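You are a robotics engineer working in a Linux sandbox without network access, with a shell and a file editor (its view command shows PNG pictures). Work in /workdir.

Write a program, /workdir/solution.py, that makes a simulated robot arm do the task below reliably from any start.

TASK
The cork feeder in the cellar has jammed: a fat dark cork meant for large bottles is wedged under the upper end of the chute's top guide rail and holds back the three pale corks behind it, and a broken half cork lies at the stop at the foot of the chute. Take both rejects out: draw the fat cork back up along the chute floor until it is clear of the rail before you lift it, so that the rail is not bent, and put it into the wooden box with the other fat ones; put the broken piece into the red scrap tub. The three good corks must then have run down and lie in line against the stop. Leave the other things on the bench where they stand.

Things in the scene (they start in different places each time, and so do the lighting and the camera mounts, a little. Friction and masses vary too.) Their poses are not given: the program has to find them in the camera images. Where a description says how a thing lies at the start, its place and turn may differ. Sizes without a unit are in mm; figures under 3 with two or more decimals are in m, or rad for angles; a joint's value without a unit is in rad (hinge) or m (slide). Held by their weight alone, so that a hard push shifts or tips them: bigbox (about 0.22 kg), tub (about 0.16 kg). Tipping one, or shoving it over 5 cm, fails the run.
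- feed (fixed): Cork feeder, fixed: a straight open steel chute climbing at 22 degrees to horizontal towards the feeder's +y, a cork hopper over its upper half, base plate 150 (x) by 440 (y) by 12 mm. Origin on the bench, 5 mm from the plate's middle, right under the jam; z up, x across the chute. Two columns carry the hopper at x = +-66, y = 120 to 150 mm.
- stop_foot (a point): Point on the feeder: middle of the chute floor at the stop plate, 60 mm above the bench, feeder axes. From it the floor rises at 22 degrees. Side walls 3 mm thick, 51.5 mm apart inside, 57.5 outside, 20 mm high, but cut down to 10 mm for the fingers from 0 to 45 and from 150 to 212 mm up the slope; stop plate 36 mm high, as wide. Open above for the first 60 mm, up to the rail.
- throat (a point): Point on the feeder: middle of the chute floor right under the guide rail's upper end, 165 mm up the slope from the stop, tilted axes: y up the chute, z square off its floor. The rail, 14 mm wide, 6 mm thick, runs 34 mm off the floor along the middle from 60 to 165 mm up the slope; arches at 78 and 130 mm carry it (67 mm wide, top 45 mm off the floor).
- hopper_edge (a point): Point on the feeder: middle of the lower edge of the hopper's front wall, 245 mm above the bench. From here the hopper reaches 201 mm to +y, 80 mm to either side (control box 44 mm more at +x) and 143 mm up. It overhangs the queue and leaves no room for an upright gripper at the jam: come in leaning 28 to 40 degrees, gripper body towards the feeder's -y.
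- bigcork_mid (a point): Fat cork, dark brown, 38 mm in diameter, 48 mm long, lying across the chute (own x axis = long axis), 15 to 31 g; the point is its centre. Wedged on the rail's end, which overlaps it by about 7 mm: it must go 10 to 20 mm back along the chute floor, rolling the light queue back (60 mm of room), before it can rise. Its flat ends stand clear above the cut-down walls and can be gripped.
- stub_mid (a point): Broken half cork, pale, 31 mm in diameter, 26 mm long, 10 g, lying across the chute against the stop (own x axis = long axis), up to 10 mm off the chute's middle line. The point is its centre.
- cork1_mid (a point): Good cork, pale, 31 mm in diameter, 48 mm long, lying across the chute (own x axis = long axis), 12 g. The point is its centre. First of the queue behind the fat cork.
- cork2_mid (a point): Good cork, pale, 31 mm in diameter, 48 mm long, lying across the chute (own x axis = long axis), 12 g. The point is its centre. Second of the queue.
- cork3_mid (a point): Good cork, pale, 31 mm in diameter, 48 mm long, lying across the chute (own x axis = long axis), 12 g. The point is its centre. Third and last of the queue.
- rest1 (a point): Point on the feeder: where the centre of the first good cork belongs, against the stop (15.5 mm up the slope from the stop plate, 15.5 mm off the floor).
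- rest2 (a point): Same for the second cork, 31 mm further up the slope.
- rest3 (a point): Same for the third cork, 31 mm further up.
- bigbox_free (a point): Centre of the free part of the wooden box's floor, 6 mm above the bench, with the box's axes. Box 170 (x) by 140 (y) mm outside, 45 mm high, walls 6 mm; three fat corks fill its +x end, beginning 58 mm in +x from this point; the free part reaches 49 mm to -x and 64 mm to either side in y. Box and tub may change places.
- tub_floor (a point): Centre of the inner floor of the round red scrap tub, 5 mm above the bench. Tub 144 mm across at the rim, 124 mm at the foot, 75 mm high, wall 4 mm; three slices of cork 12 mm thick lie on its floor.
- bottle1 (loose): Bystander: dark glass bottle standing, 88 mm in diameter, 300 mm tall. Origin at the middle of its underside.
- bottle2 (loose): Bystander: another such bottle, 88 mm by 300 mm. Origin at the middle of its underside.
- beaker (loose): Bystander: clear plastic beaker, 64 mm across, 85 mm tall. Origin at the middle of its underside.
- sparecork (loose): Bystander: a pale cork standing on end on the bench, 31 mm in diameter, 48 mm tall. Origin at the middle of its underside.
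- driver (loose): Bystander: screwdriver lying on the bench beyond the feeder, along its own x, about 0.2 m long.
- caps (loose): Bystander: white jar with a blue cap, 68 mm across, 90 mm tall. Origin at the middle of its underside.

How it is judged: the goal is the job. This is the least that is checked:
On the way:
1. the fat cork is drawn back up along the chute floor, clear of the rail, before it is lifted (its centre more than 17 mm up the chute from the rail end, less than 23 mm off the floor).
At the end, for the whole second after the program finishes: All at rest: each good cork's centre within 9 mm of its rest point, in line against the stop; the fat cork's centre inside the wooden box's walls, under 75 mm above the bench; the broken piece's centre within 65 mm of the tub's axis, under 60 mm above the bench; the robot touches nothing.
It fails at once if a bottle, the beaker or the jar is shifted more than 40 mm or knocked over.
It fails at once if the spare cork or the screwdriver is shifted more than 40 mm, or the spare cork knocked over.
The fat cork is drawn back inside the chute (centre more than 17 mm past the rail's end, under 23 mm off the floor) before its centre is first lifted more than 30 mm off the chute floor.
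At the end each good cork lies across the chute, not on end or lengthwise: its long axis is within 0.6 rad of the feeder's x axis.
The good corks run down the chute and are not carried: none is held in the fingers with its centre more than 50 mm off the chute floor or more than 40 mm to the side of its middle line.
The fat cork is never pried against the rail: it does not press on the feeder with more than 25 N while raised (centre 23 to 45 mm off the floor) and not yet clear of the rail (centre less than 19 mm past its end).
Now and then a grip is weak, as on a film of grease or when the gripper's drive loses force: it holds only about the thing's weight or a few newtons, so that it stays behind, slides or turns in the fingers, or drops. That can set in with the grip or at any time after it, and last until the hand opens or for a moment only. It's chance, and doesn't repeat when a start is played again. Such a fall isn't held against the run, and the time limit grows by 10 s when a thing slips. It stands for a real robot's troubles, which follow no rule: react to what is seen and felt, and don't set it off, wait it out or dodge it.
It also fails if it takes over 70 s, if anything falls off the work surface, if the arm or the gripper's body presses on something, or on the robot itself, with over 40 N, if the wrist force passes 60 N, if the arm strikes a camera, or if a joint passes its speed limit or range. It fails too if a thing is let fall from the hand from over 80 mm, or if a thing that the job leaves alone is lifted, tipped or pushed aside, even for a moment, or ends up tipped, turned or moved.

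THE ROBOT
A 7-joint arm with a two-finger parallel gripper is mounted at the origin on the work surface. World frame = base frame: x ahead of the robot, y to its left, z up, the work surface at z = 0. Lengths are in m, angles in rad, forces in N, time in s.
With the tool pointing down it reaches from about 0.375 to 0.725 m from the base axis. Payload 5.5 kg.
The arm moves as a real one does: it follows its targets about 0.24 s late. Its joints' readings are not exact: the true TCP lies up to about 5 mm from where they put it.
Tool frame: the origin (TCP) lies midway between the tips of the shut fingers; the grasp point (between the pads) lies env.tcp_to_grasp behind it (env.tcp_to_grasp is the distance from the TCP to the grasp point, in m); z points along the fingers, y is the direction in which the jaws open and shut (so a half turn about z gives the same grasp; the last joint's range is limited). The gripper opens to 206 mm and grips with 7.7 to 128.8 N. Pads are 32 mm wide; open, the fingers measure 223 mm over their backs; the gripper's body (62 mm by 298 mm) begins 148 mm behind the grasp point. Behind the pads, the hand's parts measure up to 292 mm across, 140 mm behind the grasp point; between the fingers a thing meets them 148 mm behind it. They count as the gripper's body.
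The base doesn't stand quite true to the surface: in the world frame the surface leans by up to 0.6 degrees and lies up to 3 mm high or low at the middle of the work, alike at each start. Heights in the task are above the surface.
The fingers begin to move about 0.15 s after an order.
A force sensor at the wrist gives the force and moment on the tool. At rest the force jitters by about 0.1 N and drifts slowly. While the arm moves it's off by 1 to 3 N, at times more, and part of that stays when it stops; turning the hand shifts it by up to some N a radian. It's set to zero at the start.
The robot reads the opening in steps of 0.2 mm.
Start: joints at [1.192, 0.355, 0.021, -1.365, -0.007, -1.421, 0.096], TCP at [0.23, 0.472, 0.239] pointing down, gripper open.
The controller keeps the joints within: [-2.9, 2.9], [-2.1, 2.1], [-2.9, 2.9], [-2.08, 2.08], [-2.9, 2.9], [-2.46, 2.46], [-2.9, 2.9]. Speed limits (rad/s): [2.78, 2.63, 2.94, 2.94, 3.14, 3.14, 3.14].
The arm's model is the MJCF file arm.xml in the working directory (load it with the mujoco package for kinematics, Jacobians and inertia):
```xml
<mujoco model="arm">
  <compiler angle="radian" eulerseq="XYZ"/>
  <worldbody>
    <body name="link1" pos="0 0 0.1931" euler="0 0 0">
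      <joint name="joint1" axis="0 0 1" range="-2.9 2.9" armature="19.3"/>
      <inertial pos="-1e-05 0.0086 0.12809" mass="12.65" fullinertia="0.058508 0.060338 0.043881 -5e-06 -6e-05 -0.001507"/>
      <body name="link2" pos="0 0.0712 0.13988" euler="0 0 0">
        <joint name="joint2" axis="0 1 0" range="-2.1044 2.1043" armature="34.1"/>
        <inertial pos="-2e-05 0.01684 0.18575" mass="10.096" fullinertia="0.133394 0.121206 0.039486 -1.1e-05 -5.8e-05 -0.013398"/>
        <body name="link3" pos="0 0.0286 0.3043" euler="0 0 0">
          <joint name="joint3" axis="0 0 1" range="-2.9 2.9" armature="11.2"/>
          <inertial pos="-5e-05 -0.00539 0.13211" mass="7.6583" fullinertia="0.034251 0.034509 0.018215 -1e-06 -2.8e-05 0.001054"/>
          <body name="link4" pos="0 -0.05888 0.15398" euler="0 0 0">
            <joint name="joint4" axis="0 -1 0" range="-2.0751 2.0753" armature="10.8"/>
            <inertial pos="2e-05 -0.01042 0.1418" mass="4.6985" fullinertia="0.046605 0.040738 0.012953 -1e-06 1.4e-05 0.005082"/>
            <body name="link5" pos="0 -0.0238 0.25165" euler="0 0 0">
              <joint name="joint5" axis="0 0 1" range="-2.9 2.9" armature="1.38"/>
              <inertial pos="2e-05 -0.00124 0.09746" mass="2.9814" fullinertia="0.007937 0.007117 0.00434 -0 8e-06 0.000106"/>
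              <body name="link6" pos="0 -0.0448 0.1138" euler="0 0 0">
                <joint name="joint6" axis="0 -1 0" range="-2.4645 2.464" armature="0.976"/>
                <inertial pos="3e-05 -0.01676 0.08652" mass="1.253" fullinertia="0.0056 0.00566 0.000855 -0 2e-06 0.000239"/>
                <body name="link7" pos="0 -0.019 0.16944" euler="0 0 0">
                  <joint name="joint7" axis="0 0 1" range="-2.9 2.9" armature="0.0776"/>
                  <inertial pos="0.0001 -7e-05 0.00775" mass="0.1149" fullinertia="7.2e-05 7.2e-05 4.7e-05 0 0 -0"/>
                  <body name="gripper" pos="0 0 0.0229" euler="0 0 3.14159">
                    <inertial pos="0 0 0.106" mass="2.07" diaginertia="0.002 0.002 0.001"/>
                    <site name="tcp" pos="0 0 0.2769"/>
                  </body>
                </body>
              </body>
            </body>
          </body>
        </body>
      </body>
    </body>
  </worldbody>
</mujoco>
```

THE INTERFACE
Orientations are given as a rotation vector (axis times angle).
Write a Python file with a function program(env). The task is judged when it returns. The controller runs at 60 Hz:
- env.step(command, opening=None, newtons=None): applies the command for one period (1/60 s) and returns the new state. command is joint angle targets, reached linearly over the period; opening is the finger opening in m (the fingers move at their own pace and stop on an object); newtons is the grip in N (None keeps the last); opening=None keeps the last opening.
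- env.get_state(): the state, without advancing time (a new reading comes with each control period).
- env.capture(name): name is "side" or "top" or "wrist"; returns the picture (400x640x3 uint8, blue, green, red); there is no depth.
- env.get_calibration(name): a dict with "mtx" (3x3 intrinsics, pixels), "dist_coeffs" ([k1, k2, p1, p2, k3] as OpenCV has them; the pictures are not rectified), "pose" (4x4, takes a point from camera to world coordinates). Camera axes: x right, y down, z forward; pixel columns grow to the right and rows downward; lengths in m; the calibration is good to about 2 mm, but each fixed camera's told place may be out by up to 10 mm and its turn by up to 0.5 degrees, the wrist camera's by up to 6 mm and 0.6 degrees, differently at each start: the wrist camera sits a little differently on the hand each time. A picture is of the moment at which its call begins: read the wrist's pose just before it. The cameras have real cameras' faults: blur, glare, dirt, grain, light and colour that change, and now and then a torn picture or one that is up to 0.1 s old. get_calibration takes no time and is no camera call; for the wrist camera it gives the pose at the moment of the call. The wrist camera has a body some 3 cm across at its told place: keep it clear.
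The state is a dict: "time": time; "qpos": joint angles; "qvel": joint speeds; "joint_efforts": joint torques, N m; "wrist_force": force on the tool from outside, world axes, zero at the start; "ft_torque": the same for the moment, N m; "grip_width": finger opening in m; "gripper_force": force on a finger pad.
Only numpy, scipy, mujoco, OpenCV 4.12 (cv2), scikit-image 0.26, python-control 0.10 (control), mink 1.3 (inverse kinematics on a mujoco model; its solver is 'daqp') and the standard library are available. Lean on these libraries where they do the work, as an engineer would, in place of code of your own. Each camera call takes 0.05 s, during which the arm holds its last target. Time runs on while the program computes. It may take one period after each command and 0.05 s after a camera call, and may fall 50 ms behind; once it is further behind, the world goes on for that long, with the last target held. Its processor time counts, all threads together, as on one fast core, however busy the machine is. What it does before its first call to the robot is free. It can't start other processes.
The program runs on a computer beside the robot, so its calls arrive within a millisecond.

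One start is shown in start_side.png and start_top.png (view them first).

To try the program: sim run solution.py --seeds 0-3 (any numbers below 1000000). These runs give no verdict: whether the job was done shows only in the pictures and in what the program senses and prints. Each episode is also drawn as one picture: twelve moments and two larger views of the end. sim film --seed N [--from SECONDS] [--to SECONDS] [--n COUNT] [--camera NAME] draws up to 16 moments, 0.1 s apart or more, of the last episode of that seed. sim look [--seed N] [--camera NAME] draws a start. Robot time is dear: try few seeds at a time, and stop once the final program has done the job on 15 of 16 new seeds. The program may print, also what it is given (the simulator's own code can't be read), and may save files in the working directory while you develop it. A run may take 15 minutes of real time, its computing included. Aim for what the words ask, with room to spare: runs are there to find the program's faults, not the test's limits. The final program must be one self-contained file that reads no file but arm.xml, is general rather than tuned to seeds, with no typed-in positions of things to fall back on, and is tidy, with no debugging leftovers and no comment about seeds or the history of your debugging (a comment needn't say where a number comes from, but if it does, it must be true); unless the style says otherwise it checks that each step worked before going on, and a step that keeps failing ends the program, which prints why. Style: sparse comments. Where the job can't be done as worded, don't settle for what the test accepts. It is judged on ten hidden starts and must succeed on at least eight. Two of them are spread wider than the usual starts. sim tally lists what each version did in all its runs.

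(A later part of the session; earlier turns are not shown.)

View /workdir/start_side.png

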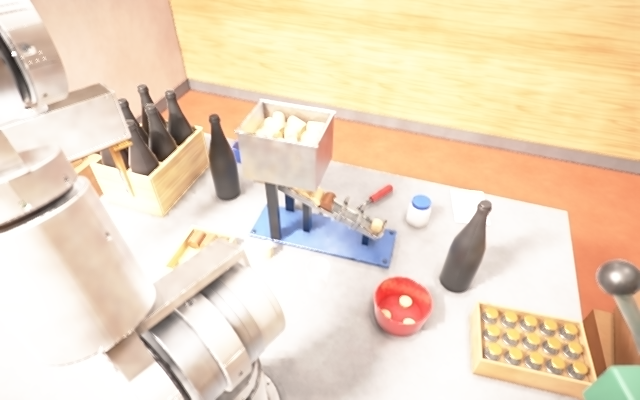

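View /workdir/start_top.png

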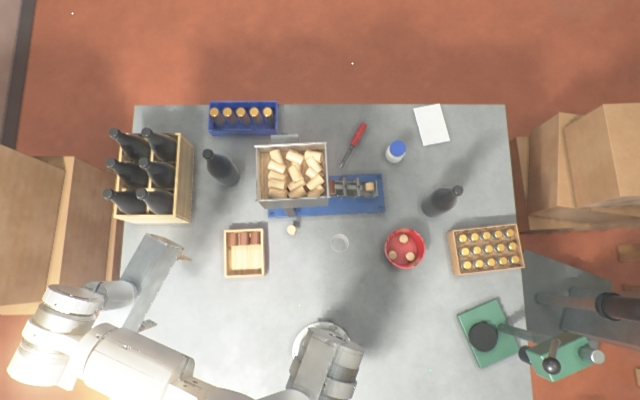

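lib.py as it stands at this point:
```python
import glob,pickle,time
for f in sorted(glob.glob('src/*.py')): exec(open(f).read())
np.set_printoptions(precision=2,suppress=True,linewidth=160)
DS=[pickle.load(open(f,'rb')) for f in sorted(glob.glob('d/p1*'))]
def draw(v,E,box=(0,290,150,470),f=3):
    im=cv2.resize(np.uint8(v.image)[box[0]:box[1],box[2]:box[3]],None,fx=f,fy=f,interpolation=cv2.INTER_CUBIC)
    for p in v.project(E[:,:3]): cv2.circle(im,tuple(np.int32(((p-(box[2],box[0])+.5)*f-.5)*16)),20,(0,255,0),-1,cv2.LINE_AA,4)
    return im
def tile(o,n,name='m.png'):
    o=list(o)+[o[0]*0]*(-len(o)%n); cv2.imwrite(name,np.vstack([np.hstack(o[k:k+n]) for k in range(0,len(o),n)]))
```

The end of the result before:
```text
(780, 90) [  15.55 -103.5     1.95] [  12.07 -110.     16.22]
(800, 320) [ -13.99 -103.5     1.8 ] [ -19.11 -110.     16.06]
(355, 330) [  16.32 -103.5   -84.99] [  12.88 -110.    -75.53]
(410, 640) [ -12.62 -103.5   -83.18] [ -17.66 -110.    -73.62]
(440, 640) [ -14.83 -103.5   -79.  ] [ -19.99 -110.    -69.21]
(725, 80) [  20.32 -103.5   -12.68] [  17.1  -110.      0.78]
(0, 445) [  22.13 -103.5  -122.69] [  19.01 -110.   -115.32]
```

```bash
cd /workdir; cat > learn.py <<'E'
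from lib import *
def bundle(model,p0,ps,obs,ng,sig,spans,T0):
    # obs: (EdgeImage, group, arg)
    n=len(p0);x=np.r_[p0,np.zeros(6*ng)]
    Tg=lambda x,g:T0[g]@pose(x[n+6*g:n+6*g+3],x[n+6*g+3:n+6*g+6])
    for span in spans:
        M=[e.match(moved(Tg(x,g),model(x[:n],a)),span) for e,g,a in obs]
        def miss(x): return [((e.view.project(apply(Tg(x,g),model(x[:n],a)[:,:3]))-m[0])*m[1]).sum(1) for (e,g,a),m in zip(obs,M)]
        def cost(x): return np.concatenate([m[2]*r/(1+(4*r/span)**2)**.35 for r,m in zip(miss(x),M)]+[(x[:n]-p0)/ps,x[n:]/np.tile(sig,ng)])
        x=least_squares(cost,x,method='lm',x_scale=np.r_[ps,np.tile(sig,ng)],ftol=1e-4).x
    print('p',x[:n]);print(x[n:].reshape(-1,6)*[1e3,1e3,1e3,57.3,57.3,57.3]);print([round(float(np.median(abs(r))),2) for r in miss(x)])
    return x[:n],[Tg(x,g) for g in range(ng)]
def hand(p,w):
    E=np.vstack([edge((p[0],p[1],-4),(p[2],p[3],-115),WARM,24),edge((p[4],p[5],-80),(p[6],p[5],-6),WARM,16),
      edge((-8,p[7],p[8]),(13,p[7],p[8]),WARM,10),edge((-12,p[9],0),(12,p[9],0),ANY,10),
      edge((-p[6],p[10],-6),(-p[6]+(p[6]-p[4])*.73,p[10],-60),ANY,10),edge((p[11],25,p[12]),(p[11],45,p[12]),WARM,6)])
    E[:,1]+=w/2
    return np.vstack([with_mirror(E,1),edge((p[13],-110,-159.5),(p[13],130,-159.5),ANY,24)])
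if __name__=='__main__':
    obs=[];T0=[]
    p0=np.array([16,6,19,11,16,2,16,2,-84,0,1,31,-150,31.])
    for g,D in enumerate(DS):
        for k in ('start','far','stubw','stubm','stub','fatm'):
            im,c,T,w=D[k];v=View(im,c);v.T=inv(T)@v.T;obs.append((EdgeImage(v),g,w))
        T0.append(np.eye(4))
    p,Ts=bundle(hand,p0,np.ones(14)*5,obs,5,np.array([.003]*3+[.006]*3),(8,6,4,3,2,2),T0)
    tile([draw(obs[i][0].view,moved(Ts[obs[i][1]],hand(p,obs[i][2])),(190,290,80,550),4) for i in (2,9,14,21,26)],1)
E
time python learn.py
```

View /workdir/m.png

```text
p [  15.39    8.46   15.35   13.35   14.88    2.7    14.78    2.51  -82.9     0.21    0.61   28.86 -149.48   34.35]
[[-3.67  1.76  1.03 -0.44 -0.14  0.11]
 [-0.52 -2.46 -2.48 -0.25 -0.1   0.31]
 [ 1.97  1.74 -3.07 -0.08  0.32  0.06]
 [-2.31  0.02 -3.12  0.54 -0.21 -0.17]
 [-2.92  0.47 -0.48 -0.28 -0.03  0.31]]
[0.2, 0.16, 0.19, 0.2, 0.2, 0.2, 0.19, 0.11, 0.12, 0.11, 0.2, 0.1, 0.28, 0.2, 0.21, 0.21, 0.19, 0.2, 0.18, 0.1, 0.1, 0.1, 0.2, 0.2, 0.1, 0.2, 0.11, 0.2, 0.2, 0.4]

real	0m13.434s
user	0m13.804s
sys	0m0.216s
```

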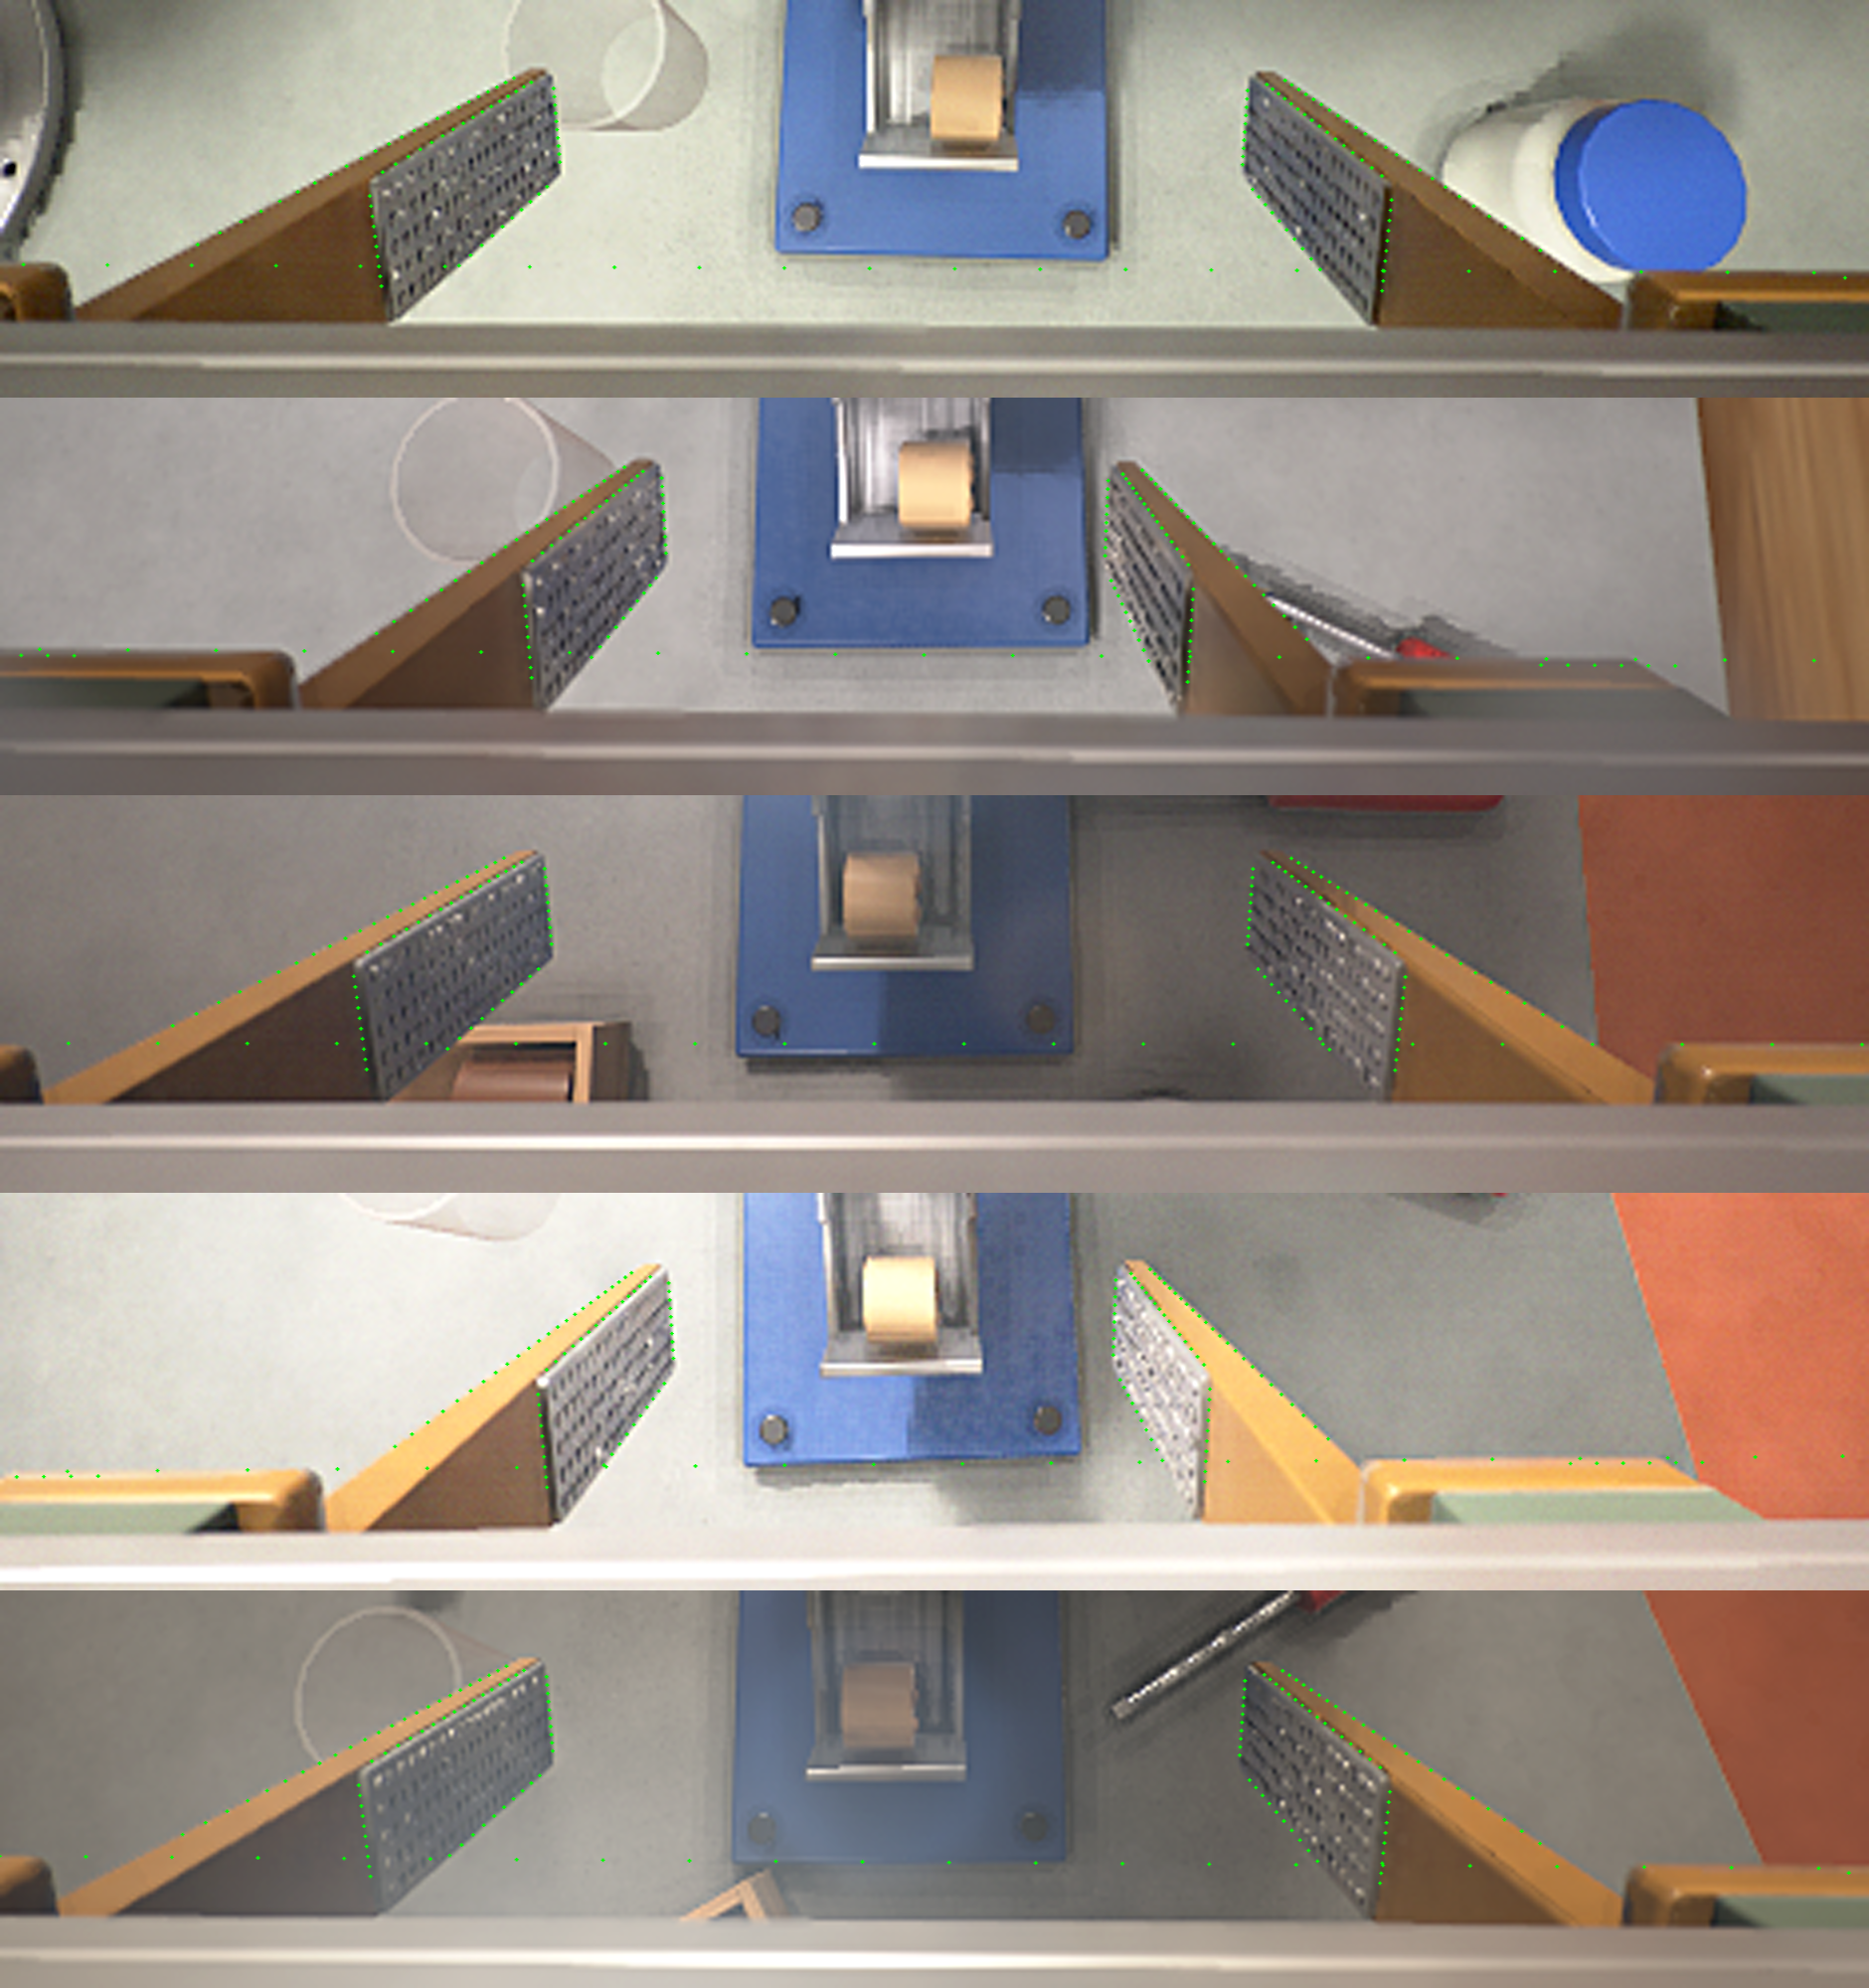

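```bash
cd /workdir; python - <<'E'
s=open('learn.py').read()
s=s.replace("edge((p[13],-110,-159.5),(p[13],130,-159.5),ANY,24)","edge((p[13],-90,p[14]),(p[13],110,p[14]),ANY,24)").replace("31,-150,31.]","29,-150,31.,-168]").replace("np.ones(14)","np.ones(15)").replace("(p[11],25,p[12]),(p[11],45,p[12])","(p[11],15,p[12]),(p[11],45,p[12])")
s+='''
    def feeder(p,k):
        C=pose((0,p[0]/1e3,.06),(SLOPE,0,0))
        base=[edge((75,-212,p[1]),(75,90,p[1]),WARM,30),edge((0,-215,12),(72,-215,12),WARM,10),ring((p[2],p[3],p[4]),p[5],BRIGHT,10),
          edge((0,p[6],245),(76,p[6],245),ANY,8),edge((p[14],120,30),(p[14],120,130),BRIGHT,8)]
        ch=[edge((2,p[7],36),(28,p[7],36),WARM,6)*[1,1,1,-1,-1,-1,1],edge((6,165,40),(0,165,40),BRIGHT,2)*[1,1,1,-1,-1,-1,1]]
        for s in (78,130):
            ch+=[edge((33.5,s+5,45),(33.5,s-5,45),WARM,4),edge((9,s+p[8],45),(33,s+p[8],45),ANY,6),edge((9,s-p[9],45),(33,s-p[9],45),ANY,6)]
        ch+=[edge((7,86,40),(7,122,40),ANY,5),edge((7,138,40),(7,164,40),ANY,5),edge((p[12],120,20),(p[12],92,20),WARM,5)]
        E=with_mirror(np.vstack(base+[moved(C,np.vstack(ch))]),0)
        return np.vstack([E]+[moved(C,ring((0,s,p[10]),p[11],BRIGHT,12)) for s in (78,130)])
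    q0=np.array([-153,12,63,-200,15,7,26,-3,5,5,48,4.5,28.75,0,74.])
    obs=[];T0=[]
    for g,D in enumerate(DS):
        for k in ('stubw','far','stubm'):
            im,c,T,w=D[k];v=View(im,c);v.T=T@inv(Ts[g])@inv(T)@v.T;obs.append((EdgeImage(v),g,k))
        e=obs[-3][0];sh=lattice(np.arange(-.03,.03,.002),np.arange(-.03,.03,.002),[0]);best=(0,)
        for yaw in np.radians(np.arange(-4,4.1,1)):
            F=D['F']@flat(0,0,yaw);s=e.slide(moved(F,feeder(q0,0)),sh)
            if s.max()>best[0]:best=(s.max(),pose(sh[s.argmax()])@F,sh[s.argmax()]*1e3,yaw*57)
        print(best[0],best[2:]);T0.append(best[1])
    q,Fs=bundle(feeder,q0,np.ones(15)*5,obs,5,np.array([.01]*3+[.008,.008,.03]),(7,6,4,3,2,2),T0)
    print([F[2,3].round(4) for F in Fs])
    tile([draw(obs[i][0].view,moved(Fs[obs[i][1]],feeder(q,0)),(0,290,220,390),3.5) for i in (0,4,6,10,12,13)],3)
'''
open('learn.py','w').write(s)
E
time python learn.py
```

View /workdir/m.png

```text
p [  15.4     8.47   15.37   13.37   14.89    2.7    14.8     2.51  -82.79    0.18    0.63   28.39 -148.28   32.6  -168.76]
[[-3.69  1.77  0.94 -0.45 -0.14  0.11]
 [-0.58 -2.44 -2.53 -0.25 -0.13  0.33]
 [ 1.95  1.73 -3.15 -0.07  0.31  0.05]
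 [-2.27  0.08 -3.27  0.5  -0.13 -0.14]
 [-2.95  0.47 -0.55 -0.28 -0.04  0.31]]
[0.11, 0.1, 0.11, 0.11, 0.2, 0.2, 0.1, 0.1, 0.1, 0.1, 0.2, 0.1, 0.2, 0.2, 0.2, 0.2, 0.11, 0.2, 0.11, 0.19, 0.11, 0.1, 0.19, 0.2, 0.1, 0.15, 0.11, 0.2, 0.2, 0.3]
0.7694085466320641 (array([ 12., -12.,   0.]), np.float64(-0.9948376736367679))
0.7255957303354661 (array([ 4., -6.,  0.]), np.float64(0.9948376736367679))
0.6925547280586969 (array([ -6., -14.,   0.]), np.float64(0.9948376736367679))
0.7180699218239648 (array([ -6., -10.,   0.]), np.float64(1.9896753472735358))
0.7429070464524334 (array([-12., -10.,   0.]), np.float64(0.9948376736367679))
p [-164.11    7.87   64.1  -205.22   14.19   12.54   25.74   -4.47    5.25    4.78   49.97    4.     28.77    0.     73.9 ]
[[ 0.4  13.38 -4.53  0.11 -0.56 -0.08]
 [ 1.45 13.4  -4.33  0.07 -0.55 -0.32]
 [ 1.4  13.83 -3.9   0.25 -0.48 -0.54]
 [ 1.38 12.92 -4.06  0.19 -0.49 -0.55]
 [ 0.79 12.21 -3.21  0.27 -0.45 -0.22]]
[0.11, 0.3, 0.19, 0.1, 0.2, 0.1, 0.1, 0.3, 0.2, 0.11, 0.21, 0.11, 0.1, 0.3, 0.11]
[np.float64(-0.0045), np.float64(-0.0043), np.float64(-0.0039), np.float64(-0.0041), np.float64(-0.0032)]

real	0m23.583s
user	0m23.853s
sys	0m0.276s
```

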